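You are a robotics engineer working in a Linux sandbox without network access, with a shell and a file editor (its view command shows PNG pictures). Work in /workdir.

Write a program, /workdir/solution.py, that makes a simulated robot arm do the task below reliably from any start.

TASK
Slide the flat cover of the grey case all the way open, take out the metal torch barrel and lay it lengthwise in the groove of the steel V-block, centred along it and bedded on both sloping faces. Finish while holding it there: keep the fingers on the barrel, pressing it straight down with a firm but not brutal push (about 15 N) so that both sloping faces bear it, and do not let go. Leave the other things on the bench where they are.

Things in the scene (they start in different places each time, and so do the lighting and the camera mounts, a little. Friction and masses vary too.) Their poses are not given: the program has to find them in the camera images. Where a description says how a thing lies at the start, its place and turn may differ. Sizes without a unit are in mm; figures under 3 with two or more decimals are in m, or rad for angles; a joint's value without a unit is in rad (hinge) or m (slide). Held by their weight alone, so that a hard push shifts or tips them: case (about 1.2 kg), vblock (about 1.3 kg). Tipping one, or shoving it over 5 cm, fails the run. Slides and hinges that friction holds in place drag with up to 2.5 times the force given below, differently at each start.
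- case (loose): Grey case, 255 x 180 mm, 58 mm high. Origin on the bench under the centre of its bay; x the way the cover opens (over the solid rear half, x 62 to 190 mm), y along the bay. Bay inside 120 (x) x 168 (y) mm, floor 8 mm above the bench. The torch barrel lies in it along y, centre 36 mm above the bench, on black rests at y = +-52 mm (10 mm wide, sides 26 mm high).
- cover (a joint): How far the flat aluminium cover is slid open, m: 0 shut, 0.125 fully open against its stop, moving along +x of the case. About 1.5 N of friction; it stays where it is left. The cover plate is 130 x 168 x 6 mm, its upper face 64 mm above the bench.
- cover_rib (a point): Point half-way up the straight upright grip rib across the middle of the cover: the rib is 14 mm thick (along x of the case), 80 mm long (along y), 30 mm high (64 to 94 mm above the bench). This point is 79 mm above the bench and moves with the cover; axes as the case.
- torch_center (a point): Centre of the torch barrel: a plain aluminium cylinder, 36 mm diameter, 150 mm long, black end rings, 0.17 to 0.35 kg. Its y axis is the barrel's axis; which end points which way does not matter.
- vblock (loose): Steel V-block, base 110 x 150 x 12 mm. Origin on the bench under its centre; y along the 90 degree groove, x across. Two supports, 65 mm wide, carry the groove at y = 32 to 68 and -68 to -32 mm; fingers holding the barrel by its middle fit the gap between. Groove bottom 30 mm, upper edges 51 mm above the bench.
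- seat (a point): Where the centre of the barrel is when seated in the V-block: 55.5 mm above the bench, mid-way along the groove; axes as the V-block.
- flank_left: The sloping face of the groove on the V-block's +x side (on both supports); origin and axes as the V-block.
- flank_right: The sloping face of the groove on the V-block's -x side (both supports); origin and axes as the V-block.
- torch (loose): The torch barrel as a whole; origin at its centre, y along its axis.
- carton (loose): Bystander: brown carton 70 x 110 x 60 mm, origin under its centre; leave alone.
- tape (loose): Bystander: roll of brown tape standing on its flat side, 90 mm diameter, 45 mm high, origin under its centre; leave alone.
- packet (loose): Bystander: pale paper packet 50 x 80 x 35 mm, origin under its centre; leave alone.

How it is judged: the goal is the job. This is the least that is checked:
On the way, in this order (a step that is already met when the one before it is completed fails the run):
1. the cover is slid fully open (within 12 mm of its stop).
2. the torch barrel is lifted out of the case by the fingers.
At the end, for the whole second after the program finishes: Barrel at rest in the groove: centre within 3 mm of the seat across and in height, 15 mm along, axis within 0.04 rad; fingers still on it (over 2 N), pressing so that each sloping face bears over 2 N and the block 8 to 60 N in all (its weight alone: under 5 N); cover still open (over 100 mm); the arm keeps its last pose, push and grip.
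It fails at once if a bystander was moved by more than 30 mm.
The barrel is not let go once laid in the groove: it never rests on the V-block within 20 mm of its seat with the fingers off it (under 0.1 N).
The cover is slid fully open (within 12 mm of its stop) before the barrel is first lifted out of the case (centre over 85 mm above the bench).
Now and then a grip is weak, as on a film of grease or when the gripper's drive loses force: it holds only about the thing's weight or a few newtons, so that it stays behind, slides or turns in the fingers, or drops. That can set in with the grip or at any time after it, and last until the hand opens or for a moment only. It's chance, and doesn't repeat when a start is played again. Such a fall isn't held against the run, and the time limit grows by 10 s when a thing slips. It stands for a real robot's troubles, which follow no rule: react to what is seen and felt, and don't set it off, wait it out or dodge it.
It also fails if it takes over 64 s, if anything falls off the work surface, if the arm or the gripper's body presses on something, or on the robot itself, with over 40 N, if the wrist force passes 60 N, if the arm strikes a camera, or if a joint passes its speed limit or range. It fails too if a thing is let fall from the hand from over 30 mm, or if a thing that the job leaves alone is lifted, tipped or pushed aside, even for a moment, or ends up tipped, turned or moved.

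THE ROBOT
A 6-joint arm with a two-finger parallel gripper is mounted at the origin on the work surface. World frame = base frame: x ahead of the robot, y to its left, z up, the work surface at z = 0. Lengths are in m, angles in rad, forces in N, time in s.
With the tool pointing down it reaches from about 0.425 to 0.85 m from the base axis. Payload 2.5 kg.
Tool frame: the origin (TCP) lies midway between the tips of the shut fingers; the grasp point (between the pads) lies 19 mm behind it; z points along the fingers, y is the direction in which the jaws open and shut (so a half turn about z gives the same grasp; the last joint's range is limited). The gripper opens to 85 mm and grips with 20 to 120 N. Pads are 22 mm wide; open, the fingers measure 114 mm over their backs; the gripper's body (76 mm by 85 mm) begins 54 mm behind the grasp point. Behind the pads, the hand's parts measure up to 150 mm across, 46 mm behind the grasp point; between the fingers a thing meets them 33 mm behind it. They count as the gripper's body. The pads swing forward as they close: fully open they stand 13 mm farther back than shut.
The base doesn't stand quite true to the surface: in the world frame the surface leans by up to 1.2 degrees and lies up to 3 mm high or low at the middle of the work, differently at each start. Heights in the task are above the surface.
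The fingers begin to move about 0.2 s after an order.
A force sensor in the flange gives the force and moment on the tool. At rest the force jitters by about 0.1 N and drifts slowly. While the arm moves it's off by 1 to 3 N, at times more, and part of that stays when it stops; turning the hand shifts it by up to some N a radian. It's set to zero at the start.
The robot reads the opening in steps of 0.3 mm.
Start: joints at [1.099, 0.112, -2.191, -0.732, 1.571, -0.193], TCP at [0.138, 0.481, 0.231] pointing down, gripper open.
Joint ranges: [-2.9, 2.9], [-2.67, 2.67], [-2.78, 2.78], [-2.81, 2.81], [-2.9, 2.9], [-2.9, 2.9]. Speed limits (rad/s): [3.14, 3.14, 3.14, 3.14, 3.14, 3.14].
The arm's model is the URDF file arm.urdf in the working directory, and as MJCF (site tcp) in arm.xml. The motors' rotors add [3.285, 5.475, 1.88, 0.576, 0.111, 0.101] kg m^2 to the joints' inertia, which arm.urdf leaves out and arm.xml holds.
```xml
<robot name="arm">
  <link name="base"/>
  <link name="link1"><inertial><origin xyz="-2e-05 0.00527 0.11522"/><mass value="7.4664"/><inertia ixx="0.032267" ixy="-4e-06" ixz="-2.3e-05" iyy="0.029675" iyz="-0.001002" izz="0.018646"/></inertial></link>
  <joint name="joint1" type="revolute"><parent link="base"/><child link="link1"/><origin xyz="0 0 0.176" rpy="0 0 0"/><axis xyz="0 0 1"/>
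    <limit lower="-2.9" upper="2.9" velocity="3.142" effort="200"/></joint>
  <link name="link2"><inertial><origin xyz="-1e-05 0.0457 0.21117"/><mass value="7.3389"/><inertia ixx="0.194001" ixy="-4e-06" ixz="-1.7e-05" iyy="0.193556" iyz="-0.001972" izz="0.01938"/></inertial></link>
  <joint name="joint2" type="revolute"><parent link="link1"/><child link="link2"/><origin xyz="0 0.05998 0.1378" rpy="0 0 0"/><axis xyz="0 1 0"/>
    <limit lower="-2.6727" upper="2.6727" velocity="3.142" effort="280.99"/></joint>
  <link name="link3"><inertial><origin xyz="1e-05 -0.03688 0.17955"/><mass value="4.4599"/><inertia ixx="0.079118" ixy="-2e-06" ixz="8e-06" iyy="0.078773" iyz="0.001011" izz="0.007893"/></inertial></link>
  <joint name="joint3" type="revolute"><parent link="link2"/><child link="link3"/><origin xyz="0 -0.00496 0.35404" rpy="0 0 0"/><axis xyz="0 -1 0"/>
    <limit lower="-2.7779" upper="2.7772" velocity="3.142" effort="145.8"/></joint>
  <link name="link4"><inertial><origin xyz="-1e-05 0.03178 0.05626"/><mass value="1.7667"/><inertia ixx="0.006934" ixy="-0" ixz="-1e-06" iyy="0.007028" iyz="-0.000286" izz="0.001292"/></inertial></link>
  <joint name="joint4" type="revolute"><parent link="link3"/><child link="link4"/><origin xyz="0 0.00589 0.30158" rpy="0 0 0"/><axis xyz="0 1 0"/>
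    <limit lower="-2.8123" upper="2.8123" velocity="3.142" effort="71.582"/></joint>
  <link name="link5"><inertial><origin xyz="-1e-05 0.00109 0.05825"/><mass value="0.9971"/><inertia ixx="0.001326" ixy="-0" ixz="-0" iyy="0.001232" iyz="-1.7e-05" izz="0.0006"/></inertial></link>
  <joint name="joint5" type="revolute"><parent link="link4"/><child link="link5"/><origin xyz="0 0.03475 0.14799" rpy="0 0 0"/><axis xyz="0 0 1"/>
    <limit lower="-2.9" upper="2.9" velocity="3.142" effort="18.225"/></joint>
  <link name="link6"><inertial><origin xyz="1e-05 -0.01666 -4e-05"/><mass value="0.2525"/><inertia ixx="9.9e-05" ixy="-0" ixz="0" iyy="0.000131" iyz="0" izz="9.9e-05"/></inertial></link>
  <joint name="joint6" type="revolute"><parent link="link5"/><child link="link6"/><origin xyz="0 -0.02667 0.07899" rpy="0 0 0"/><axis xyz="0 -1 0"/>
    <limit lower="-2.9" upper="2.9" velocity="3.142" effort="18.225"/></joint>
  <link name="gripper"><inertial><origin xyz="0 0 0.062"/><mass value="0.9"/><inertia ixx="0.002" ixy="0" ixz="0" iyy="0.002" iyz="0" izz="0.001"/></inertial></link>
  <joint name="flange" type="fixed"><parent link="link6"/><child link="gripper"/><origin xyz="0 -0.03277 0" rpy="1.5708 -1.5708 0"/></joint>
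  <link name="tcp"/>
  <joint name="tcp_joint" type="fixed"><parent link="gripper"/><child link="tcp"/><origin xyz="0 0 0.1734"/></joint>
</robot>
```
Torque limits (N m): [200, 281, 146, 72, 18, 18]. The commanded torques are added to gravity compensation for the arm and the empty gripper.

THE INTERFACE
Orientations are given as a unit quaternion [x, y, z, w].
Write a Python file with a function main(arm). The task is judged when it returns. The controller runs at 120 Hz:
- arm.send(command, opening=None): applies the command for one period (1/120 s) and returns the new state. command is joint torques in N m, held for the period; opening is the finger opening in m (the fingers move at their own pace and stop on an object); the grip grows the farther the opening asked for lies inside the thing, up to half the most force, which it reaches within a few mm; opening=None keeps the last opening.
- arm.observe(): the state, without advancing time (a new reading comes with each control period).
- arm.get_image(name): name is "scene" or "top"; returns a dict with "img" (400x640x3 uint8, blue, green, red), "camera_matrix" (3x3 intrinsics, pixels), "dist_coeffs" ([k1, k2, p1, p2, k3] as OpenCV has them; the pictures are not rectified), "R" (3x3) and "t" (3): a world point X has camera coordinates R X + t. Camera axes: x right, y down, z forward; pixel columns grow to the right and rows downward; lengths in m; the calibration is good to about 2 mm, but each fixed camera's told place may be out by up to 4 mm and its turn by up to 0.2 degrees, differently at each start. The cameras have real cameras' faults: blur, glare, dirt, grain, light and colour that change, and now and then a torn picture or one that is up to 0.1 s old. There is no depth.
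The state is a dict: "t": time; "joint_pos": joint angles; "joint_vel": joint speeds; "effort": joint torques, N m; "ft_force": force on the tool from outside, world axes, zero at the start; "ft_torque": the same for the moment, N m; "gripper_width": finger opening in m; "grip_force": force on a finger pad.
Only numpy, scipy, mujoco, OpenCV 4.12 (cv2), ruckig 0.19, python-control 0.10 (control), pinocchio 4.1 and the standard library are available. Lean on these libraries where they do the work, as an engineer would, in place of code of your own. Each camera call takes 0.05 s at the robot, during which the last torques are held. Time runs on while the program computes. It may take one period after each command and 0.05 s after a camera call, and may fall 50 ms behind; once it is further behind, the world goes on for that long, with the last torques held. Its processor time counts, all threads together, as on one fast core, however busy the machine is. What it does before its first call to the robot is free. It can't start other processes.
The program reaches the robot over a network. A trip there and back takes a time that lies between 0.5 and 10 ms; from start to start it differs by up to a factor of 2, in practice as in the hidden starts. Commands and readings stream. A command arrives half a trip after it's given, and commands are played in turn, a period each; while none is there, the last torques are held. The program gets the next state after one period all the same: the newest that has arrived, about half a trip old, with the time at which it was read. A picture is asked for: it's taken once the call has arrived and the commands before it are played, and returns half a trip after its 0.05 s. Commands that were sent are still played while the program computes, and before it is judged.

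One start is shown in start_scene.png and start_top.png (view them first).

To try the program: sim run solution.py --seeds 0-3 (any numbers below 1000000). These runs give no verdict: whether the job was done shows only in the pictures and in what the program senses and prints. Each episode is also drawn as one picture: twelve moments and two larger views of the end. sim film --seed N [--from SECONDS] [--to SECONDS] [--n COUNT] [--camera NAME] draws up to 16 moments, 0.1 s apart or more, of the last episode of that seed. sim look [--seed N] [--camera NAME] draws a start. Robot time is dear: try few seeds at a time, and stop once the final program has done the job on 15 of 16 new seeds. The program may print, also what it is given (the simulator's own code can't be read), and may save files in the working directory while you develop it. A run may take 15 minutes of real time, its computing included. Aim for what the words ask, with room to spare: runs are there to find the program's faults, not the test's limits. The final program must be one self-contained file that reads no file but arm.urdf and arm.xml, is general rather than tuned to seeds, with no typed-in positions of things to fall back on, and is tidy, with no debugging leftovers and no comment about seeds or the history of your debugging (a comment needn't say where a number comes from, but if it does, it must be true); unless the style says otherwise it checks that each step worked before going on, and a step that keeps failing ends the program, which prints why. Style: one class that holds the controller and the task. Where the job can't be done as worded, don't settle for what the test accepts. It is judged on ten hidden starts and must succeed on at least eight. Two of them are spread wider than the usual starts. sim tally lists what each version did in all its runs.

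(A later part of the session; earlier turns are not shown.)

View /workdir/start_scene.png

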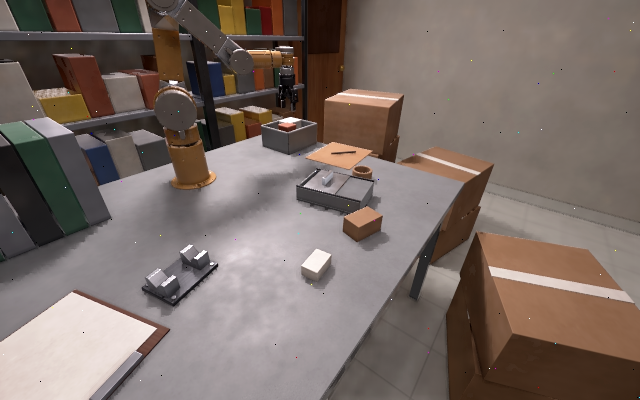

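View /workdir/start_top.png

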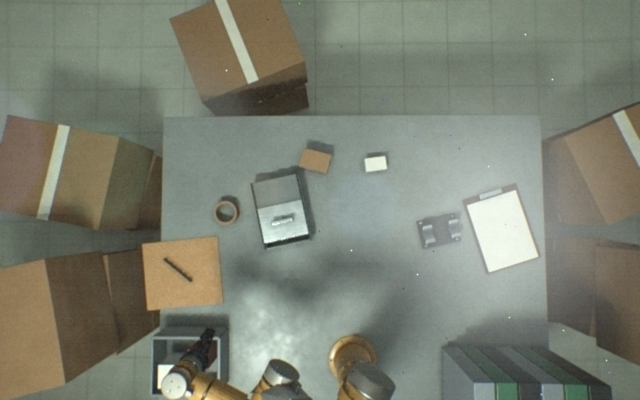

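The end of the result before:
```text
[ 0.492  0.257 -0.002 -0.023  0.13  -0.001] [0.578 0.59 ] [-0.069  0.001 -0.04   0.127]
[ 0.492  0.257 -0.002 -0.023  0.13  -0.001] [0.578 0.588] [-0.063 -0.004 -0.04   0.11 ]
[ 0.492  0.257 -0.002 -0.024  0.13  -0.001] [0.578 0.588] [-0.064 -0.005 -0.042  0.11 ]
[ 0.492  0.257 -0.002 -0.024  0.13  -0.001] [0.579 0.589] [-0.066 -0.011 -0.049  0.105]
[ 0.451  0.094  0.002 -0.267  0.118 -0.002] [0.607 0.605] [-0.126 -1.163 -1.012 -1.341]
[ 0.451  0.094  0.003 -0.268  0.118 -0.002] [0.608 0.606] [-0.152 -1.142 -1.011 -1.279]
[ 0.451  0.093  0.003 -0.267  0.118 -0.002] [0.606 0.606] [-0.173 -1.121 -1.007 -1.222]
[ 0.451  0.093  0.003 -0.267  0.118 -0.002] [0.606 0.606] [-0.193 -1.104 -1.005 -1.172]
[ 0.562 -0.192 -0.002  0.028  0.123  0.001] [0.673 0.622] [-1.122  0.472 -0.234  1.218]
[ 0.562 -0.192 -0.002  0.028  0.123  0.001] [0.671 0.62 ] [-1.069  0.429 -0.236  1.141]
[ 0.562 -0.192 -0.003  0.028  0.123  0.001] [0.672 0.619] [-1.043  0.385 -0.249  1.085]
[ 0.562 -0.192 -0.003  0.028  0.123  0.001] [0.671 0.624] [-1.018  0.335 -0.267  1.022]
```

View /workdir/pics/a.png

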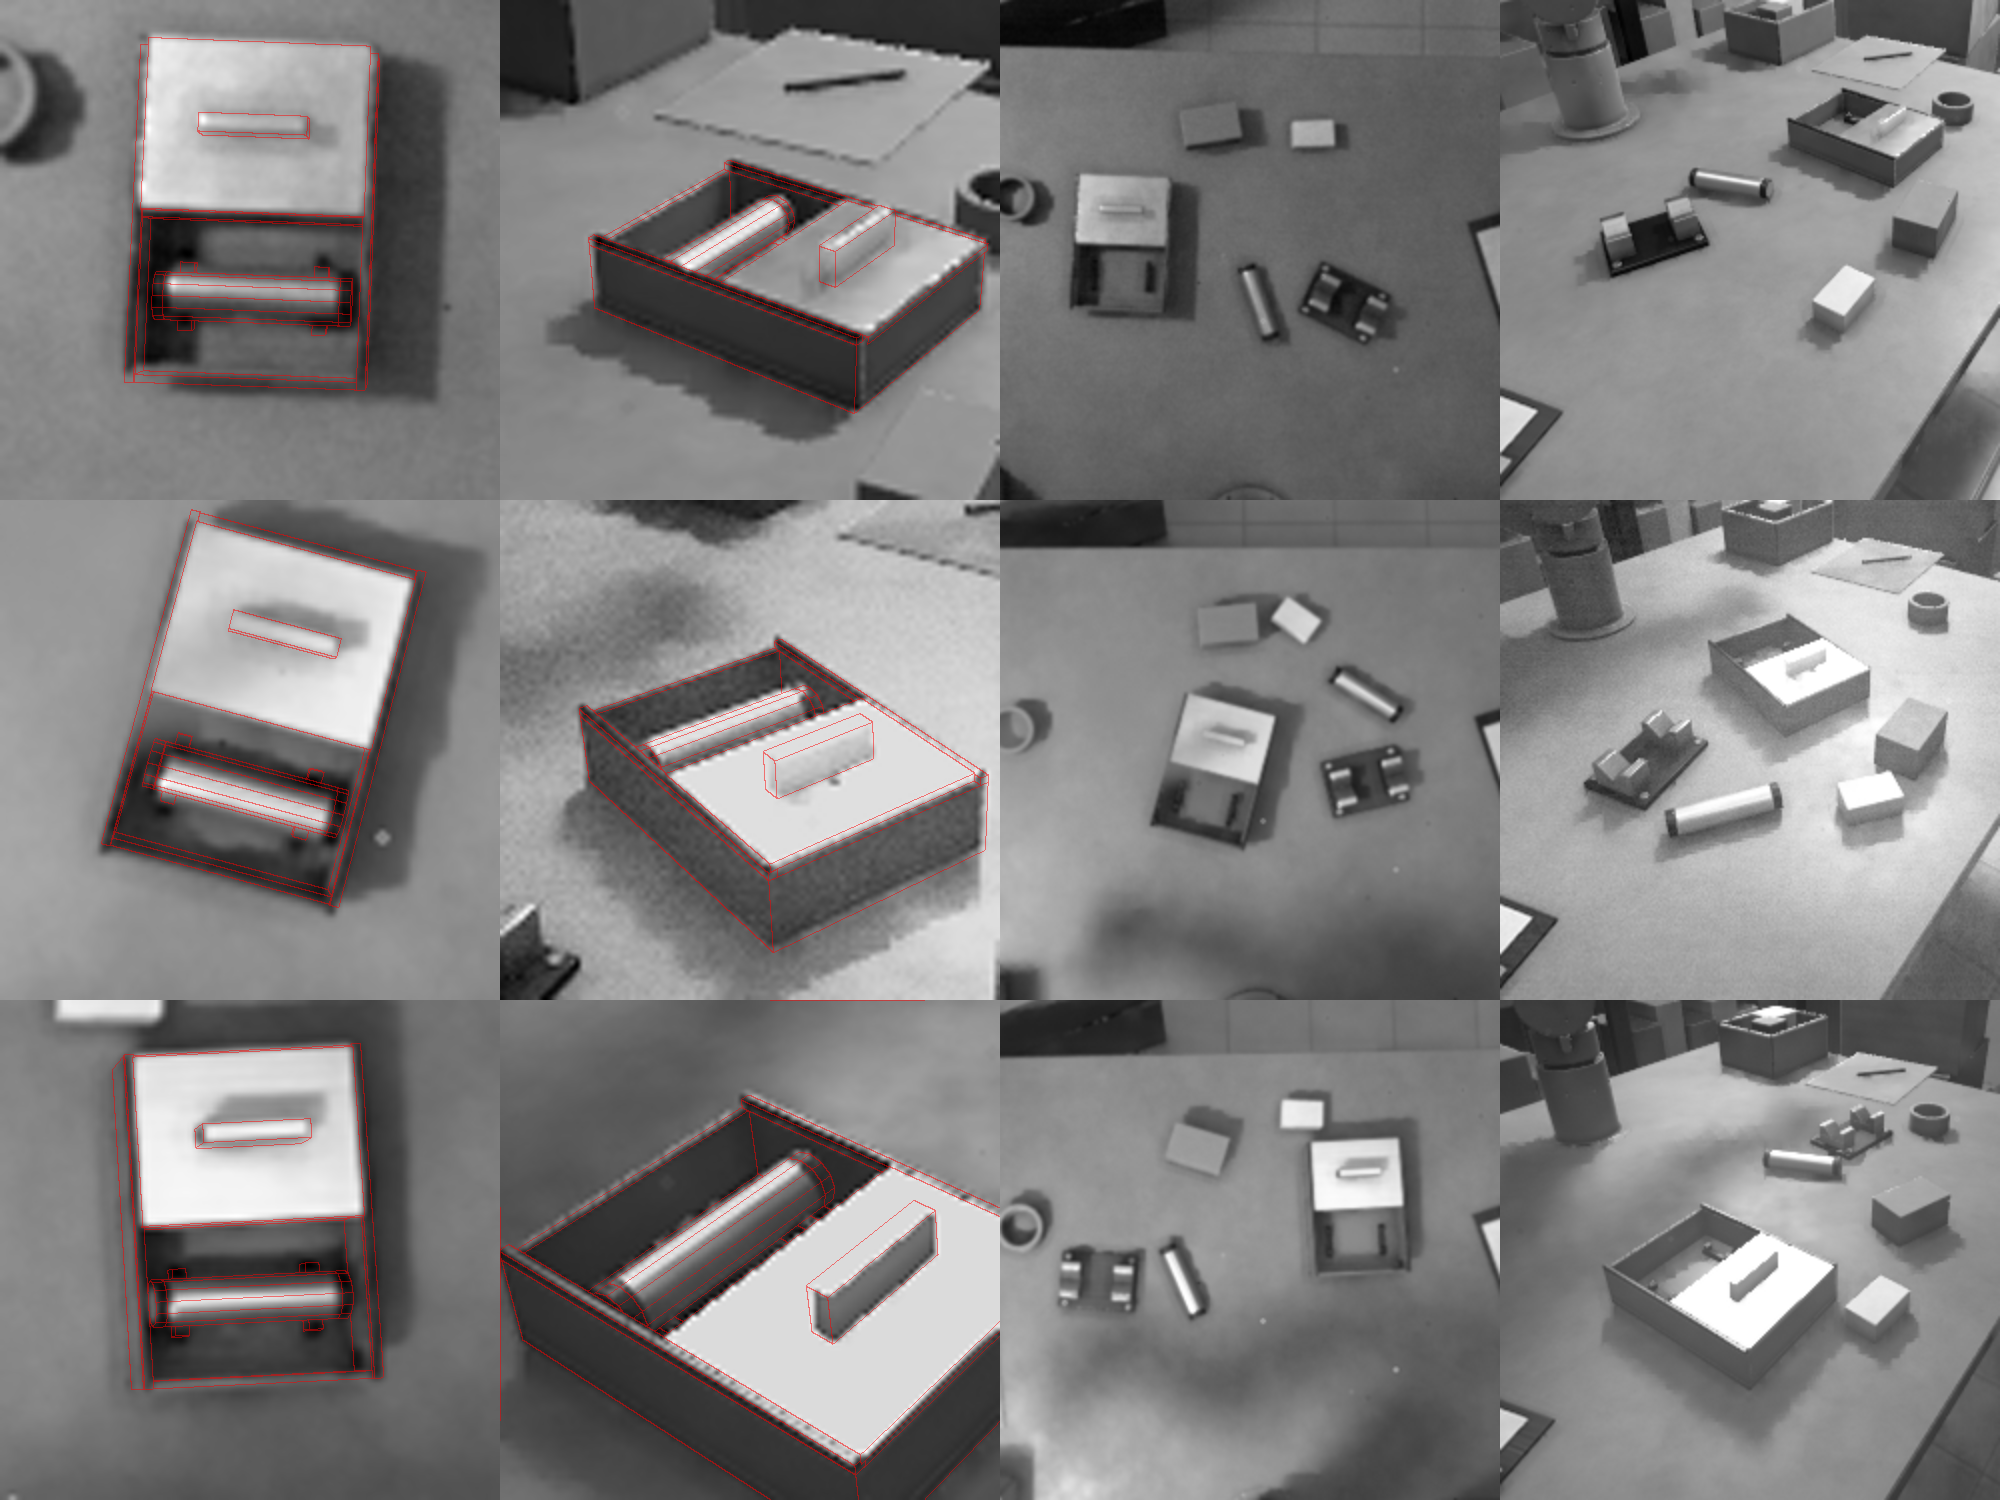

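```bash
cd /workdir; cat > dev/lib.py <<'E'
exec(open('dev/tv.py').read().split("if __name__")[0])
def looks(k):
    D=pickle.load(open(glob.glob('data/run%03d*'%k)[0],'rb')); B=pin.SE3(D['bench']); G={}
    for i,n,r in D['I']: G.setdefault(i,{}).setdefault(n,[]).append(r)
    D['at']=list(G)
    return D,[[make_view(g[n],B) for n in g] for g in G.values()]
E
cat > dev/t6.py <<'E'
exec(open('dev/lib.py').read())
src=open('dev/vision.py').read()
R=[looks(k) for k in (2,3,4,5)]
def ev(name,*subs):
    s=src
    for a,b in subs:
        assert a in s,a; s=s.replace(a,b)
    exec(s,globals()); o=[];sh=[]
    for D,VV in R:
        c=D['case'].copy(); c[:2]+=turn(c[3])[:2,0]*(c[4]-.125); c[4]=.125
        p,h=fit(VV[1],case_shape,c,[.02,.02,.001,.1,.02,.005]); o.append(p[4:]*1e3); sh.append(h)
    print(name,np.array(o).T.round(1).tolist(),np.mean(sh,0))
ev('base')
for r in (.2,1,3): ev(r,('0.03 * np.eye','%g * np.eye'%r))
for a in (63,65): ev('ring%d'%a,('-67','-%d'%a),(' 67',' %d'%a))
for a in (30,34): ev('rest%d'%a,('-26, 26','-%d, %d'%(a,a)))
ev('front66',('box(-65, 190','box(-66, 190'),('(-65, -60)','(-66, -60)'))
ev('front68',('box(-65, 190','box(-68, 190'),('(-65, -60)','(-68, -60)'))
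ev('rear192',('190, -90','192, -90'),('190, y','192, y'),('(60, 190)','(60, 192)'))
ev('rail62',('y + 3, 58, 64','y + 3, 58, 62'))
ev('fine',('0.7, 0.5, 0.5, 0.5)','0.7, 0.5, 0.3, 0.3,.3)'))
ev('lens',('lens=0.8','lens=0.6'));ev('lens1',('lens=0.8','lens=1.0'))
E
python dev/t6.py
```

```text
base [[121.6, 130.3, 123.0, 123.1], [-1.3, -1.1, -2.1, 1.0]] [0.622 0.585]
0.2 [[121.9, 130.7, 126.5, 123.4], [-0.1, -2.0, -1.8, 1.8]] [0.608 0.577]
1 [[122.0, 131.6, 127.4, 128.1], [0.3, -2.2, -1.2, 2.3]] [0.583 0.552]
3 [[122.5, 131.7, 128.6, 128.3], [1.1, -2.2, -0.1, 2.6]] [0.533 0.506]
ring63 [[121.7, 130.2, 126.3, 123.1], [-2.1, -0.9, -3.8, 0.7]] [0.621 0.587]
ring65 [[121.6, 130.3, 126.4, 123.2], [-1.7, -1.8, -2.5, 0.9]] [0.623 0.586]
rest30 [[121.6, 130.2, 122.8, 123.1], [-1.3, -1.3, -2.2, 0.9]] [0.626 0.586]
rest34 [[121.7, 130.3, 122.8, 123.1], [-1.4, -1.3, -2.0, 1.3]] [0.624 0.584]
front66 [[121.4, 130.3, 122.4, 123.1], [-1.3, -1.4, -2.3, 1.2]] [0.622 0.584]
front68 [[121.5, 130.1, 122.4, 123.2], [-1.9, -1.3, -2.4, 1.3]] [0.622 0.581]
rear192 [[122.1, 131.6, 119.9, 125.6], [-1.7, -1.1, -2.2, 0.9]] [0.628 0.583]
rail62 [[121.8, 130.0, 126.6, 122.3], [-1.9, -1.2, -1.9, 1.0]] [0.619 0.584]
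fine [[121.7, 130.5, 122.6, 123.5], [-1.7, -1.2, -1.7, 0.6]] [0.582 0.457]
lens [[122.0, 130.1, 126.7, 123.8], [-1.4, -1.3, -1.7, 1.1]] [0.614 0.592]
lens1 [[120.9, 130.3, 122.8, 122.6], [-1.9, -1.6, -2.4, 0.9]] [0.612 0.569]
```

```bash
cd /workdir; python - <<'E'
import sys; sys.path.insert(0,'dev'); from ed import Ed
e=Ed('dev/vision.py')
e.rep("prism(ROUND, -75, -67), prism(ROUND, -67, 67), prism(ROUND, 67, 75)","prism(ROUND, -75, -65), prism(ROUND, -65, 65), prism(ROUND, 65, 75)")
e.rep("box(-26, 26","box(-30, 30")
e.s+='''

def ring_contrast(view, p):
    """How much darker than its middle both ends of a supposed barrel look."""
    axis = turn(p[3], p[4])[:, 1]
    facing = view["eye"] - p[:3]
    facing -= axis * (facing @ axis)
    along = np.arange(-74, 75, 2)
    line = p[:3] + BARREL_RADIUS * facing / np.linalg.norm(facing) + np.outer(along * MM, axis)
    grey = map_coordinates(view["grey"], project(view, line).T[::-1], order=1, mode="nearest")
    middle = np.percentile(grey[abs(along) < 56], 25)
    return (middle - max(grey[along < -62].min(), grey[along > 62].min())) / (middle + 10)


def find_barrel(views, floor, known):
    """A barrel lying anywhere within reach, or at the known pose. Returns its pose and a score."""
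    guesses = [known]
    for height in (18, 70):
        edges = ([(1, x, -75, 0, height) for x in (-16, 16)] + [(1, x, 0, 75, height) for x in (-16, 16)]
                 + [(0, y, -15, 15, height) for y in (-74, -64, 64, 74)])
        guesses += [np.array([x, y, floor + height * MM, yaw, 0.0])
                    for _, x, y, yaw in search(views, edges, 8, apart=0.02)]
    spread = [0.02, 0.02, 0.02, 0.1, 0.15]

    def scored(p, share):
        return share.mean() + np.mean([ring_contrast(view, p) for view in views]), p

    rough = [scored(*fit(views, barrel_shape, guess, spread, (2, 1.5, 1.2, 1))) for guess in guesses]
    find_barrel.rough = rough
    score, p = scored(*fit(views, barrel_shape, max(rough, key=lambda r: r[0])[1], spread))
    return p, score
'''
e.save()
e.rep("np.arange(n) == 3, 0.02","np.arange(n) == 3, 0.02")
e=Ed('dev/head.py'); e.rep("from scipy.spatial","from scipy.ndimage import map_coordinates\nfrom scipy.spatial")
e=Ed('dev/vision.py'); e.rep("steps = np.where(np.arange(n) == 3, 0.02, 2 * MM)","steps = 0.15 * np.maximum(spread, 0.01)")
E
cat > dev/t7.py <<'E'
exec(open('dev/lib.py').read())
for k in (2,3,4,5):
    D,VV=looks(k); c=D['case']; known=np.r_[c[:2],D['floor']+.036,c[3],0]
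    for i in (0,1,3) if k>2 else (0,1):
        t=time.process_time(); p,s=find_barrel(VV[i],D['floor'],known)
        print(k,i,round(time.process_time()-t,2),p-[0,0,D['floor'],0,0],round(s,2),np.array([r[0] for r in find_barrel.rough]).round(2))
    print('   known',known)
E
python dev/t7.py
```

```text
2 0 1.01 [ 0.478 -0.318  0.071 -0.266 -0.001] 0.61 [ 0.38  0.3   0.55  0.39 -0.36  0.38  0.21  0.59 -0.96  0.61  0.16  0.52  0.52  0.29  0.57  0.37  0.62]
2 1 1.05 [ 0.491 -0.331  0.03  -0.276  0.002] 1.43 [ 1.44  1.48  1.3   0.42 -0.19  0.49  0.15  0.42 -1.02  1.04  0.57 -0.49  0.48  0.74  0.35  0.58  0.58]
   known [ 0.494 -0.328  0.033 -0.265  0.   ]
3 0 1.07 [ 0.352  0.651  0.04  -0.647 -0.071] 0.53 [ 0.2   0.2  -0.46 -0.27 -0.27 -1.78  0.03  0.61  0.31  0.59  0.35  0.27 -1.64  0.19  0.29  0.41  0.29]
3 1 1.07 [ 0.494  0.255  0.047 -0.042  0.01 ] 1.33 [ 1.2   0.18 -0.54 -0.28 -0.29 -1.78  0.61  0.03  0.02  0.53  0.45  0.54  0.14  0.98 -1.76 -0.05  0.44]
3 3 1.05 [ 0.454 -0.02   0.015 -1.216 -0.005] 1.35 [-0.29  1.41  0.11  0.23 -0.51 -0.23 -0.27 -0.16 -0.03  0.45  0.13  0.59  0.61 -0.52 -2.43 -0.35 -0.45]
   known [ 0.492  0.257  0.034 -0.023  0.   ]
4 0 1.08 [ 0.46   0.03   0.062  1.306 -0.049] 0.79 [ 0.32  0.03 -0.1   0.58  0.46 -1.09 -0.71  0.04  0.2   0.54  0.71  0.62  0.5   0.52  0.36 -0.54 -0.02]
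4 1 1.18 [ 0.456  0.092  0.048 -0.259  0.002] 1.08 [ 1.03  0.07  0.63 -0.11  0.59  0.29  0.94 -0.64 -0.88  0.97  0.64  0.74 -0.45  0.56  0.3   0.58  0.54]
4 3 1.19 [ 0.656 -0.217  0.02  -0.576 -0.013] 1.28 [ 0.24  1.24  0.13 -0.01  0.57  0.39  0.46  0.33  0.32  0.67 -0.45  0.85  0.53  0.42 -0.99  0.68  0.42]
   known [ 0.451  0.094  0.037 -0.267  0.   ]
5 0 1.13 [ 0.561 -0.126  0.051 -1.54   0.043] 0.78 [ 0.14  0.43  0.34  0.44 -0.25  0.01  0.07 -0.21 -0.05 -0.16  0.46  0.73  0.54  0.26  0.25  0.44  0.46]
5 1 1.26 [ 0.57  -0.189  0.033  0.02   0.015] 1.06 [1.18 0.99 1.06 0.6  0.35 0.54 0.13 0.18 0.41 0.49 0.54 0.67 0.89 0.75 0.12 0.5  0.07]
5 3 1.3 [ 0.49   0.146  0.012 -1.176 -0.009] 1.17 [ 0.31  1.21  0.35  0.19  0.32  0.38 -0.23  0.14 -0.23  0.44  0.79  0.51  0.03  0.48  0.07  0.95 -1.13]
   known [ 0.562 -0.192  0.035  0.028  0.   ]
```

```bash
cd /workdir; python - <<'E'
import sys; sys.path.insert(0,'dev'); from ed import Ed
e=Ed('dev/vision.py')
e.between("def find_barrel",None,'''def find_barrel(views, backdrop, floor, rests):
    """Pose of the barrel, on its rests or wherever else it lies in reach; None if it is not seen.

    The backdrop views, taken while it lay on its rests, tell it from look-alikes.
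    """
    def rings(p):
        seen = np.array([ring_contrast(view, p) for view in views])
        if np.linalg.norm(p[:2] - rests[:2]) > 0.05:
            seen -= [max(ring_contrast(view, p), 0) for view in backdrop]
        return seen.mean()

    guesses = [rests]
    for height in (18, 70):
        edges = ([(1, x, y, y + 75, height) for x in (-16, 16) for y in (-75, 0)]
                 + [(0, y, -15, 15, height) for y in (-74, -64, 64, 74)])
        guesses += [np.array([x, y, floor + height * MM, yaw, 0.0])
                    for _, x, y, yaw in search(views, edges, 8, apart=0.02)]
    rough = [fit(views, barrel_shape, guess, [0.02, 0.02, 0.02, 0.1, 0.15], (2, 1.5, 1.2, 1))
             for guess in guesses]
    find_barrel.rough = [(r[1].mean() + rings(r[0]),) for r in rough]
    p = max(rough, key=lambda r: r[1].mean() + rings(r[0]))[0]
    if rings(p) < 0.25:
        return None
    off = (p[:3] - rests[:3]) @ turn(rests[3])
    if abs(off[0]) < 12 * MM and abs(off[2]) < 18 * MM and abs(np.sin(p[3] - rests[3])) < 0.1:
        return np.r_[rests[:3] + turn(rests[3])[:, 1] * np.clip(off[1], -9 * MM, 9 * MM), rests[3:]]
    if p[2] < floor + 30 * MM and abs(p[4]) < 0.06:
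        flat = np.r_[p[:2], floor + BARREL_RADIUS, p[3], 0.0]
        return fit(views, barrel_shape, flat, [0.02, 0.02, 0.001, 0.1, 0.01])[0]
    return fit(views, barrel_shape, p, [0.02, 0.02, 0.01, 0.1, 0.15])[0]


def find_held_barrel(views, hand):
    """How far the barrel has slid along its axis and turned in the fingers; None if unclear."""
    along = turn(hand[3])[:, 1]
    guesses = [np.r_[hand[:3] + along * slide * MM - UP * sag * MM, hand[3], tilt]
               for slide in (-16, -8, 0, 8, 16) for sag in (0, 8) for tilt in np.arange(-3, 4) * 0.12]

    def score(p):
        return likeness(views, barrel_shape, p) + ring_contrast(views[0], p)

    p, share = fit(views, barrel_shape, max(guesses, key=score), [0.004, 0.004, 0.004, 0.01, 0.1])
    find_held_barrel.info = share, ring_contrast(views[0], p), (p - hand)[:3] @ turn(hand[3])
    if ring_contrast(views[0], p) < 0.15:
        return None
    return (p - hand)[:3] @ along, p[4] - hand[4]
''')
E
cat > dev/t7.py <<'E'
exec(open('dev/lib.py').read())
for k in (2,3,4,5):
    D,VV=looks(k); c=D['case']; known=np.r_[c[:2],D['floor']+.036,c[3],0]
    for i in (1,3,4) if k>2 else (1,):
        t=time.process_time(); p=find_barrel(VV[i],VV[1],D['floor'],known)
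        print(k,i,round(time.process_time()-t,2),p-[0,0,D['floor'],0,0],np.array([r[0] for r in find_barrel.rough]).round(2))
    g=D['L'][D['at'][2]-1][3]
    for d in ([0,0,0,0,0],[0,.012,.006,0,0],[0,-.01,0,0,.25]):
        t=time.process_time(); print('  held',find_held_barrel(VV[2][-1:],g+d),find_held_barrel.info,round(time.process_time()-t,2))
E
python dev/t7.py
```

```text
2 1 1.31 [ 0.493 -0.331  0.036 -0.265  0.   ] [ 1.44  1.48  1.3   0.42 -0.19  0.49  0.15  0.42 -1.02  1.04  0.4  -0.49  0.48  0.74  0.35  0.58  0.36]
  held (np.float64(-0.001177824841918128), np.float64(-0.0195312743055799)) (array([0.476]), np.float32(0.41825387), array([-0.001, -0.001, -0.007])) 0.14
  held (np.float64(-0.014518978148963286), np.float64(-0.009000189963945047)) (array([0.466]), np.float32(0.44820914), array([ 0.   , -0.015, -0.007])) 0.14
  held (np.float64(0.006609367310758611), np.float64(-0.2701592235376799)) (array([0.471]), np.float32(0.34171414), array([-0.002,  0.007, -0.006])) 0.15
3 1 1.11 [ 0.492  0.259  0.036 -0.023  0.   ] [ 1.2   0.12 -0.54 -0.28 -0.29 -1.78  0.61  0.03  0.02  0.53  0.43  0.39  0.14  0.98 -1.76 -0.05  0.26]
3 3 1.23 [ 0.455 -0.021  0.018 -1.219 -0.001] [-0.29  1.4   0.09  0.23 -0.51 -0.23 -0.27 -0.16 -0.03  0.43  0.13  0.46  0.38 -0.52 -2.43 -0.38 -0.49]
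3 4 1.16 [ 0.455 -0.021  0.018 -1.218  0.002] [-0.36  1.41  0.27 -0.55 -0.29 -0.26  0.61 -0.02 -0.19  0.43  0.13  0.42 -0.56  0.35 -2.39 -0.27  0.41]
  held (np.float64(-0.0008766876644274748), np.float64(-0.005068296399147885)) (array([0.493]), np.float32(0.6649244), array([ 0.   , -0.001, -0.001])) 0.17
  held (np.float64(-0.010380061660155157), np.float64(-0.0030098707840803354)) (array([0.511]), np.float32(0.65027297), array([ 0.001, -0.01 , -0.009])) 0.16
  held (np.float64(0.008000934075183718), np.float64(-0.25836163054521216)) (array([0.452]), np.float32(0.59233403), array([-0.   ,  0.008, -0.008])) 0.15
4 1 1.1 [ 0.451  0.093  0.036 -0.267  0.   ] [ 1.03  0.07  0.63 -0.11  0.45  0.29  0.94 -0.64 -0.88  0.97  0.37  0.47 -0.46  0.56  0.3   0.58  0.54]
4 3 1.2 [ 0.655 -0.217  0.018 -0.57  -0.005] [ 0.24  1.24  0.13 -0.01  0.44  0.38  0.46  0.33  0.32  0.36 -0.46  0.52  0.53  0.42 -0.99  0.41  0.37]
4 4 1.13 [ 0.656 -0.217  0.018 -0.571 -0.004] [ 0.18  1.23  0.04 -0.02  0.41  0.2   0.33  0.26 -0.62  0.34  0.51  0.56 -0.5   0.42  0.36 -0.93  0.36]
  held None (array([0.336]), np.float32(-0.13980936), array([ 0.001, -0.005,  0.002])) 0.15
  held None (array([0.341]), np.float32(-0.056856394), array([-0.002, -0.015, -0.004])) 0.15
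  held None (array([0.232]), np.float32(-0.07847331), array([-0.   ,  0.01 , -0.006])) 0.16
5 1 1.11 [ 0.562 -0.188  0.036  0.028  0.   ] [1.18 0.99 1.06 0.6  0.35 0.54 0.13 0.18 0.2  0.49 0.54 0.38 0.54 0.75 0.11 0.5  0.07]
5 3 1.19 [ 0.491  0.145  0.018 -1.177 -0.002] [ 0.31  1.21  0.35  0.19  0.32  0.17 -0.23  0.14 -0.27  0.44  0.51  0.51  0.03  0.48  0.07  0.41 -1.13]
5 4 1.25 [ 0.491  0.145  0.018 -1.176 -0.   ] [ 0.31  1.21  0.34  0.32  0.18  0.18  0.13 -0.23 -0.25  0.44  0.51  0.5   0.04  0.49  0.08 -1.15  0.42]
  held None (array([0.404]), np.float32(0.119339), array([-0.   ,  0.007, -0.006])) 0.13
  held None (array([0.372]), np.float32(-0.04967132), array([ 0.   ,  0.016, -0.008])) 0.12
  held None (array([0.406]), np.float32(0.11244882), array([-0.   , -0.001, -0.006])) 0.13
```

```bash
cd /workdir; cat > dev/t8.py <<'E'
exec(open('dev/lib.py').read())
ims=[]
for k in (3,4,5):
    D,VV=looks(k); g=D['L'][D['at'][2]-1][3]
    ims.append(overlay(VV[2][-1],barrel_shape(g),np.zeros(2),640,40))
cv2.imwrite('pics/a.png',np.hstack(ims))
E
python dev/t8.py
```

View /workdir/pics/a.png

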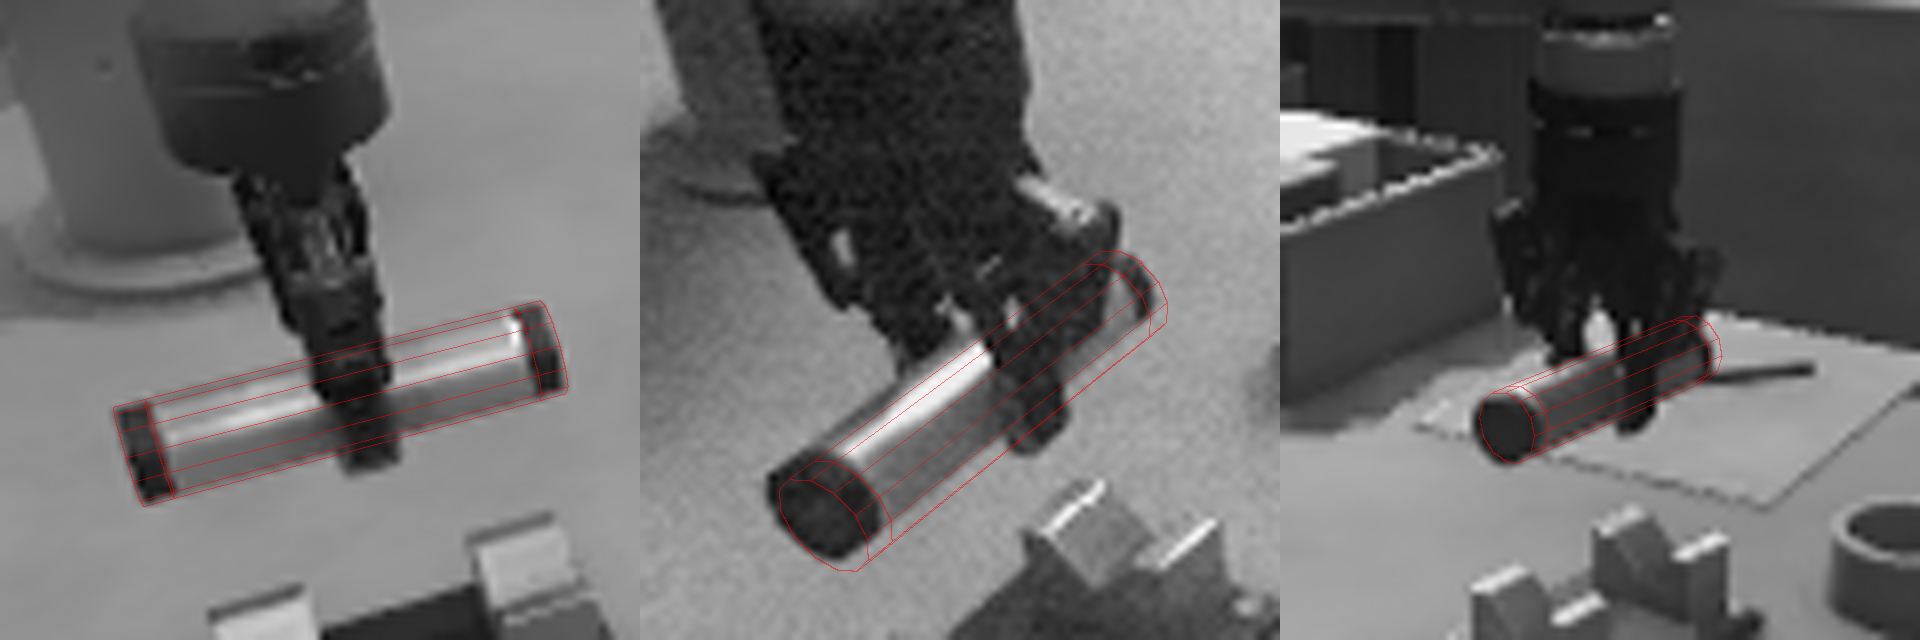

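```bash
cd /workdir; python - <<'E'
import sys; sys.path.insert(0,'dev'); from ed import Ed
e=Ed('dev/vision.py')
e.between("def find_barrel",None,'''def find_barrel(views, backdrop, floor, rests, seat):
    """Pose of the barrel on its rests, in the groove or elsewhere in reach; None if it is not seen.

    The backdrop views, taken while it lay on its rests, tell it from look-alikes.
    """
    def rings(p):
        seen = np.array([ring_contrast(view, p) for view in views])
        if np.linalg.norm(p[:2] - rests[:2]) > 0.05:
            seen -= [max(ring_contrast(view, p), 0) for view in backdrop]
        return seen.mean()

    guesses = [rests, seat]
    for height in (18, 70):
        edges = ([(1, x, y, y + 75, height) for x in (-16, 16) for y in (-75, 0)]
                 + [(0, y, -15, 15, height) for y in (-74, -64, 64, 74)])
        guesses += [np.array([x, y, floor + height * MM, yaw, 0.0])
                    for x, y, yaw in search(views, edges, 8, apart=0.02)]
    spread = [0.02, 0.02, 0.02, 0.1, 0.15]
    rough = [fit(views, barrel_shape, guess, spread, (2, 1.5, 1.2, 1)) for guess in guesses]
    p = max(rough, key=lambda r: r[1] + rings(r[0]))[0]
    if rings(p) < 0.25:
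        return None
    for bed in (rests, seat):
        across, along, up = (p[:3] - bed[:3]) @ turn(bed[3])
        if abs(across) < 12 * MM and abs(up) < 18 * MM and abs(np.sin(p[3] - bed[3])) < 0.1:
            return np.r_[bed[:3] + turn(bed[3])[:, 1] * along, bed[3:]]
    if p[2] < floor + 30 * MM and abs(p[4]) < 0.06:
        p, spread = np.r_[p[:2], floor + BARREL_RADIUS, p[3], 0.0], [0.02, 0.02, 0.001, 0.1, 0.01]
    return fit(views, barrel_shape, p, spread)[0]
''')
e.rep("return x[:n], np.array(shares)","return x[:n], np.mean(shares)")
e.rep("that they explain in each view.","that they explain.")
e.rep("r[1].sum()","r[1]")
e.rep("best.append(top)","best.append(top[1:])")
e.rep("for _, x, y, yaw in search(views, CASE","for x, y, yaw in search(views, CASE")
e.rep("for _, x, y, yaw in search(views, VB","for x, y, yaw in search(views, VB")
e.rep("range(4, 50, 12)","range(4, 56, 12)")
e.rep("def find_vblock(views, floor=0.0):","def find_vblock(views):")
e.rep("np.array([x, y, floor, yaw]) for","np.array([x, y, 0.0, yaw]) for")

e=Ed('dev/task.py')
e.between("    def step(self)","    def wait",'''    def track(self, q_next):
        """One period of computed-torque control, with the joints' friction fed forward."""
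        q, v = self.state["joint_pos"], self.state["joint_vel"]
        v_next = (q_next - self.q_ref) / DT
        if abs(v_next).max() > 2.8 or (abs(q_next) > self.model.upperPositionLimit - 0.03).any():
            raise RuntimeError("the move lies beyond the arm's reach")
        error = self.q_ref - self.motor_angles
        accel = (np.clip((v_next - self.v_ref) / DT, -15, 15)
                 + self.STIFFNESS * error + self.DAMPING * (self.v_ref - v))
        friction = 0.9 * self.COULOMB * np.tanh((v_next + 4 * error) / 0.004) + self.VISCOUS * v_next
        self.q_ref, self.v_ref = q_next, v_next
        self.send(pin.rnea(self.model, self.data, q, v_next, accel) + friction)

    def step(self):
        self.track(self.joints_for(self.goal))

    def level_hand(self):
        """Ease the hand from the base's vertical to the true one."""
        start, end = self.q_ref, self.joints_for(self.goal)
        for phase in np.linspace(0, np.pi, round(0.3 / DT)):
            self.track(start + (end - start) * (1 - np.cos(phase)) / 2)

    def halt(self):
        """Brake, and leave the arm standing without torques that would move it."""
        for _ in range(round(0.4 / DT)):
            self.track(self.q_ref + 0.7 * DT * self.v_ref)
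        self.send(np.zeros(6))

''')
e.between("    # ------------------------------------------------------------ looking",None,'''    # ------------------------------------------------------------ looking

    def look(self, examine):
        """Returns examine(views). Meanwhile the joints' friction holds the arm where it is."""
        self.wait(0.1)
        self.send(np.zeros(6))
        shots = [[self.arm.get_image(name) for name in ("top", "scene")] for _ in range(5)]
        found = examine([make_view(series, self.bench) for series in zip(*shots)])
        for _ in range(8):
            self.send(np.zeros(6))
        self.motor_angles = self.state["joint_pos"].copy()
        return found

    def look_until(self, examine, failure):
        for _ in range(3):
            found = self.look(examine)
            if found is not None:
                return found
        raise RuntimeError(failure)

    def withdraw(self):
        """Straight up, then out of the cameras' way."""
        self.move_to_height(self.TRAVEL_HEIGHT, 0.25)
        self.move(self.home, 1.0, arc=True)

    def survey(self):
        def examine(views):
            (case, case_share), (vblock, vblock_share) = find_case(views), find_vblock(views)
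            self.report(f"DEV case {case.round(4)} {case_share:.2f} vblock {vblock.round(4)} {vblock_share:.2f}")
            return (case, vblock) if min(case_share, vblock_share) > GOOD_FIT else None

        self.case, self.vblock = self.look_until(examine, "the case or the V-block is not to be seen")
        self.floor = (self.case[2] + self.vblock[2]) / 2

    def review_vblock(self, views):
        guess = np.r_[self.vblock[:2], self.floor, self.vblock[3]]
        vblock, share = fit(views, vblock_shape, guess, [0.01, 0.01, 0.001, 0.05])
        self.report(f"DEV vblock {vblock.round(4)} {share:.2f}")
        if share > GOOD_FIT:
            self.vblock = vblock

    def review_case(self):
        def examine(views):
            self.backdrop = views
            self.review_vblock(views)
            case, share = find_case(views, self.floor, self.case)
            self.report(f"DEV case {case.round(4)} {share:.2f}")
            return case if share > GOOD_FIT else None

        self.case = self.look_until(examine, "the case is no longer to be seen")

    def rests_pose(self):
        """Pose of the barrel as it lies in the case."""
        centre = turn(self.case[3]) @ [0, self.case[5], REST_HEIGHT] + [*self.case[:2], self.floor]
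        return np.r_[centre, self.case[3], 0.0]

    def seat_pose(self):
        """Pose of the barrel as it is to lie in the groove."""
        return np.r_[self.vblock[:2], self.floor + SEAT_HEIGHT, self.vblock[3], 0.0]

    def locate_barrel(self):
        def examine(views):
            barrel = find_barrel(views, self.backdrop, self.floor, self.rests_pose(), self.seat_pose())
            self.report(f"DEV barrel {barrel}")
            if barrel is not None and np.linalg.norm(barrel[:2] - self.vblock[:2]) > 0.06:
                self.review_vblock(views)
            return barrel

        barrel = self.look_until(examine, "the barrel is not to be seen")
        if not REACH[0] - 0.04 < np.hypot(*barrel[:2]) < REACH[1]:
            raise RuntimeError("the barrel lies out of reach")
        return barrel

    # ------------------------------------------------------------ the cover

    def grip_rib(self):
        """Straddle the rib, learn the bench's height by touching the cover, and grip."""
        rib = self.case[:3] + turn(self.case[3])[:, 0] * self.case[4]
        self.opening = self.RIB_OPENING
        self.move(self.above(rib, self.case[3]), 1.0, arc=True)
        self.set_opening(self.RIB_OPENING)
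        self.tare()
        touching = COVER_TOP + self.tip_reach()
        if not self.move_to_height(touching + 10 * MM, 0.07, self.feels(8)):
            return False
        self.tare()
        if self.move_to_height(touching - 12 * MM, 0.015, self.feels(4)):
            return False
        self.floor = self.pose()[2] - touching
        self.report(f"DEV floor {self.floor:.4f}")
        self.move_to_height(COVER_TOP + self.TIP + 2 * MM, 0.05)
        return self.close_on(RIB_THICKNESS)

    def slide_cover(self):
        """Slide the gripped cover open. Returns where the rib met its stop, if that was felt."""
        along = np.r_[turn(self.case[3])[:, 0], 0, 0]
        travel = COVER_TRAVEL - self.case[4]
        drags = [0.0]

        def drag():
            drags.append(-(turn(self.goal[3]) @ self.wrench()[0]) @ along[:3])
            return drags[-1]

        self.bear_down(self.PIN_LOAD, 0.8, self.LEVEL)
        p0 = self.pose()  # DEV
        free = self.move(self.goal + along * max(travel - 10 * MM, 0), 0.07,
                         lambda: drag() > 10, load=self.PIN_LOAD)
        if free:
            limit = np.median(drags) + 2.5 if travel > 20 * MM else 6.5
            free = self.move(self.goal + along * 18 * MM, 0.015, lambda: drag() > limit, load=self.PIN_LOAD)
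        stop = None if free else self.pose()[:3]
        self.report(f"DEV drag {np.median(drags):.1f} free {free} at {(self.pose() - p0) @ along - travel:.4f}")
        self.bear_down(0, 0.5, self.LEVEL)
        return stop

    def open_cover(self):
        for _ in range(3):
            stop = self.slide_cover() if self.grip_rib() else None
            self.set_opening(self.RIB_OPENING)
            self.withdraw()
            self.review_case()
            along = turn(self.case[3])[:, 0]
            if stop is not None:
                # A true stop lies where the pictures put it, and places the case better than they do.
                gap = (stop - self.case[:3]) @ along - COVER_TRAVEL
                self.report(f"DEV gap {gap:.4f}")
                if abs(gap) < 12 * MM and self.case[4] > COVER_TRAVEL - 10 * MM:
                    self.case[:3] += along * gap
                    return
            elif self.case[4] > COVER_TRAVEL - 4 * MM:
                return
            self.report("the cover is not fully open yet")
        raise RuntimeError("the cover does not open fully")

    # ------------------------------------------------------------ fetching the barrel

    def reach_for(self, barrel):
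        """Bring the open fingers down on either side of the barrel. False if they meet something."""
        pose = self.above(barrel, barrel[3])
        pose[4] = np.clip(barrel[4], -0.3, 0.3) * np.cos(pose[3] - barrel[3])
        self.opening = self.BARREL_OPENING
        self.move(pose, 1.0, arc=True)
        self.set_opening(self.BARREL_OPENING)
        self.tare()
        height = max(barrel[2] - self.floor - MM, self.TIP + 2 * MM)
        return self.move_to_height(height, 0.07, self.feels(8))

    def grip_barrel(self):
        """Grip, and prove the grip by pressing with it as it will have to in the groove."""
        pose = self.goal.copy()
        for _ in range(3):
            if not self.close_on(2 * BARREL_RADIUS):
                return False
            self.report(f"DEV grasp {((self.pose() - pose)[:3] @ turn(pose[3])).round(4)} {self.state['gripper_width']} {self.state['grip_force']:.1f}")
            lowest = self.height() - 1.2 * MM
            for _ in range(round(0.7 / DT)):
                self.give_way(self.PUSH, self.LEVEL)
                firm = self.height() > lowest and not self.grip_failing()
                if not firm:
                    break
            self.bear_down(0, 0.35, self.LEVEL)
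            if firm and not self.grip_failing():
                return True
            self.report("the grip is weak: gripping anew")
            self.set_opening(self.BARREL_OPENING)
            self.move(pose, 0.05)
        return False

    def carry(self):
        """Bring the barrel to just above the groove. False if it slips on the way."""
        self.payload = self.BARREL_WEIGHT
        if not self.move_to_height(self.TRAVEL_HEIGHT, 0.15, self.grip_failing):
            return False
        if not self.move(self.above(self.vblock, self.vblock[3]), 0.45, self.grip_failing, arc=True):
            return False
        self.tare()
        touches = self.feels(6)
        if self.move_to_height(SEAT_HEIGHT + 14 * MM, 0.08, lambda: self.grip_failing() or touches()):
            return True
        # An early touch means that the barrel has sagged or turned; a little of that is bedded out.
        usable = not self.grip_failing() and self.height() < SEAT_HEIGHT + 24 * MM
        self.move_to_height(self.height() + 5 * MM, 0.05)
        return usable

    def put_back(self, source):
        """Return a badly held barrel to where it was picked up. True if it lies there as before."""
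        def lost():
            return not self.holds()

        if np.linalg.norm(self.goal[:2] - source[:2]) > 5 * MM:
            if self.move_to_height(self.TRAVEL_HEIGHT, 0.1, lost):
                self.move(np.r_[source[:2], self.goal[2], source[3:]], 0.4, lost, arc=True)
        if lost():
            return False
        self.tare()
        touches = self.feels(7)
        self.move(source, 0.07, lambda: lost() or touches())
        for _ in range(round(2.5 / DT)):
            if lost() or self.pose()[2] < source[2] + MM:
                break
            self.give_way(8, self.LEVEL)
        down = not lost() and self.pose()[2] < source[2] + 2 * MM
        self.bear_down(0, 0.2, self.LEVEL)
        return down

    def fetch_barrel(self):
        """Ends with the barrel held just above the groove."""
        barrel, astride = self.rests_pose(), False
        for _ in range(5):
            gripped = (astride or self.reach_for(barrel)) and self.grip_barrel()
            source = self.goal.copy()
            if gripped and self.carry():
                return
            self.report("the barrel slips" if gripped else "the barrel was not gripped")
            astride = gripped and self.put_back(source)
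            self.payload = 0.0
            self.set_opening(self.BARREL_OPENING)
            if astride:
                self.move(source, 0.05)
            else:
                self.withdraw()
                barrel = self.locate_barrel()
        raise RuntimeError("the barrel cannot be picked up and held")

    # ------------------------------------------------------------ seating the barrel

    def rock(self):
        """Rock the barrel down the flanks. True once a whole round takes it no deeper."""
        height = self.height()
        for phase in np.linspace(0, 2 * np.pi, round(1.0 / DT)):
            self.give_way(12, side=4 * np.sin(phase), twist=0.2 * np.sin(2 * phase))
            if self.height() < SEAT_HEIGHT - 21 * MM or abs(self.goal[4]) > 0.4 or not self.holds():
                raise RuntimeError("the barrel finds no support in the groove")
        return height - self.height() < 0.25 * MM

    def press(self):
        """Build up the push and leave it to steady torques. True if it stands still and straight."""
        load, lowest = self.PUSH + self.BARREL_WEIGHT, self.height() - 0.7 * MM
        self.bear_down(load, 0.9)
        for _ in range(round(0.3 / DT)):
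            if self.height() < lowest:
                return False
            self.send(np.zeros(6))
        force, moment = self.wrench()
        self.report(f"DEV press {((self.pose() - self.seat_pose())[:3] @ turn(self.vblock[3])).round(4)} yaw {np.sin(self.pose()[3]-self.vblock[3]):.3f} tilt {self.pose()[4]:.3f} {force.round(1)} {moment.round(2)} grip {self.state['grip_force']:.1f}")
        return abs(force[2] - load) < 4 and abs(force[0]) < 2.5 and abs(moment[0]) < 0.45

    def seat_barrel(self):
        """Bed the barrel and press on it, never opening the hand.

        If the grip weakens now, the fingers slide down the barrel until it bears on the hand
        between them, which then passes on the push.
        """
        self.tare()
        self.move_to_height(SEAT_HEIGHT - 3 * MM, 0.018, self.feels(3))
        self.bear_down(6, 0.7)
        if not any(self.rock() and self.press() for _ in range(12)):
            raise RuntimeError("the barrel does not come to rest in the groove")
        across, _, up = (self.pose() - self.seat_pose())[:3] @ turn(self.vblock[3])
        if abs(across) > 14 * MM or abs(np.sin(self.pose()[3] - self.vblock[3])) > 0.1:
            raise RuntimeError("the barrel rests on something, but not where the groove was seen")
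        if up < -5 * MM:
            self.report("the barrel slid in the fingers and now bears on the hand between them")
        if self.state["grip_force"] < 2:
            raise RuntimeError("the barrel is pressed into the groove, but the fingers barely hold it")

    def run(self):
        try:
            self.level_hand()
            self.survey()
            self.open_cover()
            self.report("the cover is open")
            self.fetch_barrel()
            self.seat_barrel()
            self.report(f"the barrel is bedded; the block bears {self.wrench()[0][2]:.1f} N")
        except RuntimeError as reason:
            self.report(f"stopped: {reason}")
            self.halt()


def main(arm):
    TorchJob(arm).run()
''')
e.rep("    PUSH = 15.0\n","    RIB_OPENING, BARREL_OPENING = 44 * MM, 62 * MM\n    PUSH = 15.0\n")
e=Ed('dev/head.py'); e.rep("RIB_TOP = 94 * MM\n",""); e.rep("REACH = (0.425, 0.85)\n","REACH = (0.425, 0.85)\nGOOD_FIT = 0.3      # share of the pictures' contrast that a fitted shape must explain\n")
e=Ed('dev/log.py'); e.rep("    try: _main(A())\n","    try:\n        a = A(); _main(a)\n        for _ in range(2):\n            for n in ('top', 'scene'): a.get_image(n)\n")
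e=Ed('dev/mock.py'); e.rep("j.seat()","j.seat_barrel()"); e.rep("p[2]=.085","p[2]=.075")
E
cat > dev/build.sh <<'E'
cd /workdir; cat dev/head.py dev/vision.py dev/task.py | grep -v 'fit.shift' > dev/full.py; grep -v DEV dev/full.py > solution.py; cat dev/full.py dev/log.py > dev/logged.py
E
sh dev/build.sh; python dev/mock.py; sim run dev/logged.py --seeds 6-9
```

```text
(0.42, 0.1) 0.005 0.02 0.3 0.22 0 3 | None 5.7 flanks [7.  4.8 7.  6.1] minside 11.1 rel [-0.   0.2 -0.1 -0.  -0. ] shove 1.3
(0.6, -0.3) -0.007 -0.03 0.7 0.22 0 6 | None 8.5 flanks [6.9 5.1 6.7 6.4] minside 11.1 rel [ 0.   0.9 -0.1  0.  -0. ] shove 0.4
(0.5, 0.2) 0.003 0.0 0.15 0.4 0.05 6 | None 6.7 flanks [6.8 5.4 5.6 7. ] minside 12.0 rel [-0.   0.2 -0.1 -0.   0. ] shove 0.1
(0.7, 0.2) -0.006 0.03 0.9 0.6 -0.03 3 | None 11.6 flanks [7.1 5.4 6.3 6.4] minside 12.2 rel [-0.   2.5 -0.1  0.  -0. ] shove 0.2
(0.45, -0.2) 0.001 0 0.5 0.3 0.15 1 | None 7.4 flanks [4.3 7.8 4.4 7.7] minside 11.7 rel [ 0.  -2.6 -0.1 -0.   0. ] shove 0.1
seed 6: ran (33.62 s, 2.26 s of it while the program computed)
  peaks (forces smoothed over 0.04 s; joint_speed as a share of its limit): {'wrist_N': 35.96, 'joint_speed': 0.68}
  printed:
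      0.6 s  DEV case [4.237e-01 1.527e-01 1.000e-04 2.252e-01 3.800e-03 0.000e+00] 0.53 vblock [ 0.4769 -0.1826  0.0005 -0.1673] 0.60
      6.2 s  DEV floor 0.0015
     11.4 s  DEV drag 2.5 free False at 0.0011
     14.6 s  DEV vblock [ 0.4772 -0.1828  0.0015 -0.1669] 0.60
     14.6 s  DEV case [0.4271 0.1527 0.0015 0.226  0.1211 0.0028] 0.59
     15.9 s  DEV gap -0.0018
     15.9 s  the cover is open
     20.8 s  DEV grasp [ 0.0004 -0.0003  0.0003] 0.034438 59.2
     21.2 s  the grip is weak: gripping anew
     23.1 s  DEV grasp [ 0.0002 -0.0003  0.0003] 0.034438 59.4
     32.1 s  DEV press [ 0.0012  0.0001 -0.0009] yaw -0.001 tilt -0.000 [ 0.2  0.2 18.2] [ 0.   -0.04 -0.02] grip 61.6
     32.1 s  the barrel is bedded; the block bears 18.2 N
    data/run008_992830.pkl
seed 7: ran (32.52 s, 2.39 s of it while the program computed)
  peaks (forces smoothed over 0.04 s; joint_speed as a share of its limit): {'wrist_N': 32.59, 'joint_speed': 0.62}
  printed:
      0.6 s  DEV case [ 0.4628 -0.1599  0.0009 -0.3673  0.0124  0.    ] 0.58 vblock [0.4017 0.2086 0.0024 0.3235] 0.62
      6.7 s  DEV floor -0.0000
     11.6 s  DEV drag 4.3 free False at -0.0015
     15.1 s  DEV vblock [4.013e-01 2.091e-01 2.000e-04 3.239e-01] 0.62
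     15.1 s  DEV case [ 4.600e-01 -1.590e-01  0.000e+00 -3.611e-01  1.256e-01 -3.000e-04] 0.61
     16.7 s  DEV gap 0.0017
     16.7 s  the cover is open
     21.9 s  DEV grasp [ 0.0002 -0.0003  0.0003] 0.034438 59.3
     30.9 s  DEV press [-0.0012  0.     -0.0009] yaw 0.002 tilt 0.001 [ 1.3  0.3 17.4] [-0.1  -0.05  0.03] grip 61.6
     30.9 s  the barrel is bedded; the block bears 17.4 N
    data/run006_1139566.pkl
seed 8: ran (36.16 s, 2.39 s of it while the program computed)
  peaks (forces smoothed over 0.04 s; joint_speed as a share of its limit): {'wrist_N': 33.12, 'joint_speed': 0.54}
  printed:
      0.6 s  DEV case [ 0.3882  0.1731 -0.0023 -0.0657  0.0145  0.    ] 0.55 vblock [ 0.386  -0.2488 -0.0029 -0.1258] 0.59
      6.2 s  DEV floor -0.0003
     11.2 s  DEV drag 3.5 free False at 0.0001
     14.2 s  DEV vblock [ 0.3871 -0.249  -0.0005 -0.1252] 0.59
     14.2 s  DEV case [ 0.3962  0.1725 -0.0005 -0.0784  0.1165 -0.0047] 0.58
     15.6 s  DEV gap -0.0077
     15.6 s  the cover is open
     20.4 s  DEV grasp [0.0003 0.0001 0.0003] 0.034438 59.1
     20.9 s  the grip is weak: gripping anew
     22.9 s  DEV grasp [ 0.0001 -0.      0.0002] 0.034438 59.3
     23.5 s  the grip is weak: gripping anew
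     25.5 s  DEV grasp [ 0.0001 -0.      0.0003] 0.034438 59.3
     34.6 s  DEV press [-0.0005  0.     -0.0008] yaw -0.003 tilt -0.000 [ 1.  -1.  17.5] [ 0.09 -0.12  0.02] grip 61.5
     34.6 s  the barrel is bedded; the block bears 17.5 N
    data/run009_816978.pkl
seed 9: ran (33.4 s, 2.4 s of it while the program computed)
  peaks (forces smoothed over 0.04 s; joint_speed as a share of its limit): {'wrist_N': 36.76, 'joint_speed': 0.47}
  printed:
      0.6 s  DEV case [ 3.776e-01 -1.964e-01 -2.000e-04  1.266e-01  1.610e-02  0.000e+00] 0.51 vblock [0.4806 0.2571 0.0017 0.4174] 0.59
      7.2 s  DEV floor -0.0004
     12.1 s  DEV drag 2.6 free False at 0.0002
     15.8 s  DEV vblock [ 4.802e-01  2.577e-01 -2.000e-04  4.181e-01] 0.59
     15.8 s  DEV case [ 3.816e-01 -1.963e-01 -2.000e-04  1.336e-01  1.217e-01 -2.400e-03] 0.56
     17.3 s  DEV gap -0.0044
     17.3 s  the cover is open
     22.8 s  DEV grasp [-0.0003  0.0001  0.0003] 0.034438 59.1
     31.8 s  DEV press [-0.0021  0.0001 -0.0008] yaw -0.001 tilt 0.000 [-0.1 -0.1 17.6] [ 0.02 -0.12  0.01] grip 61.6
     31.8 s  the barrel is bedded; the block bears 17.6 N
    data/run007_1281924.pkl
seed 6 drawn, picture: /workdir/pics/film_32_6.png
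seed 7 drawn, picture: /workdir/pics/film_32_7.png
seed 8 drawn, picture: /workdir/pics/film_32_8.png
seed 9 drawn, picture: /workdir/pics/film_32_9.png
4 run
```

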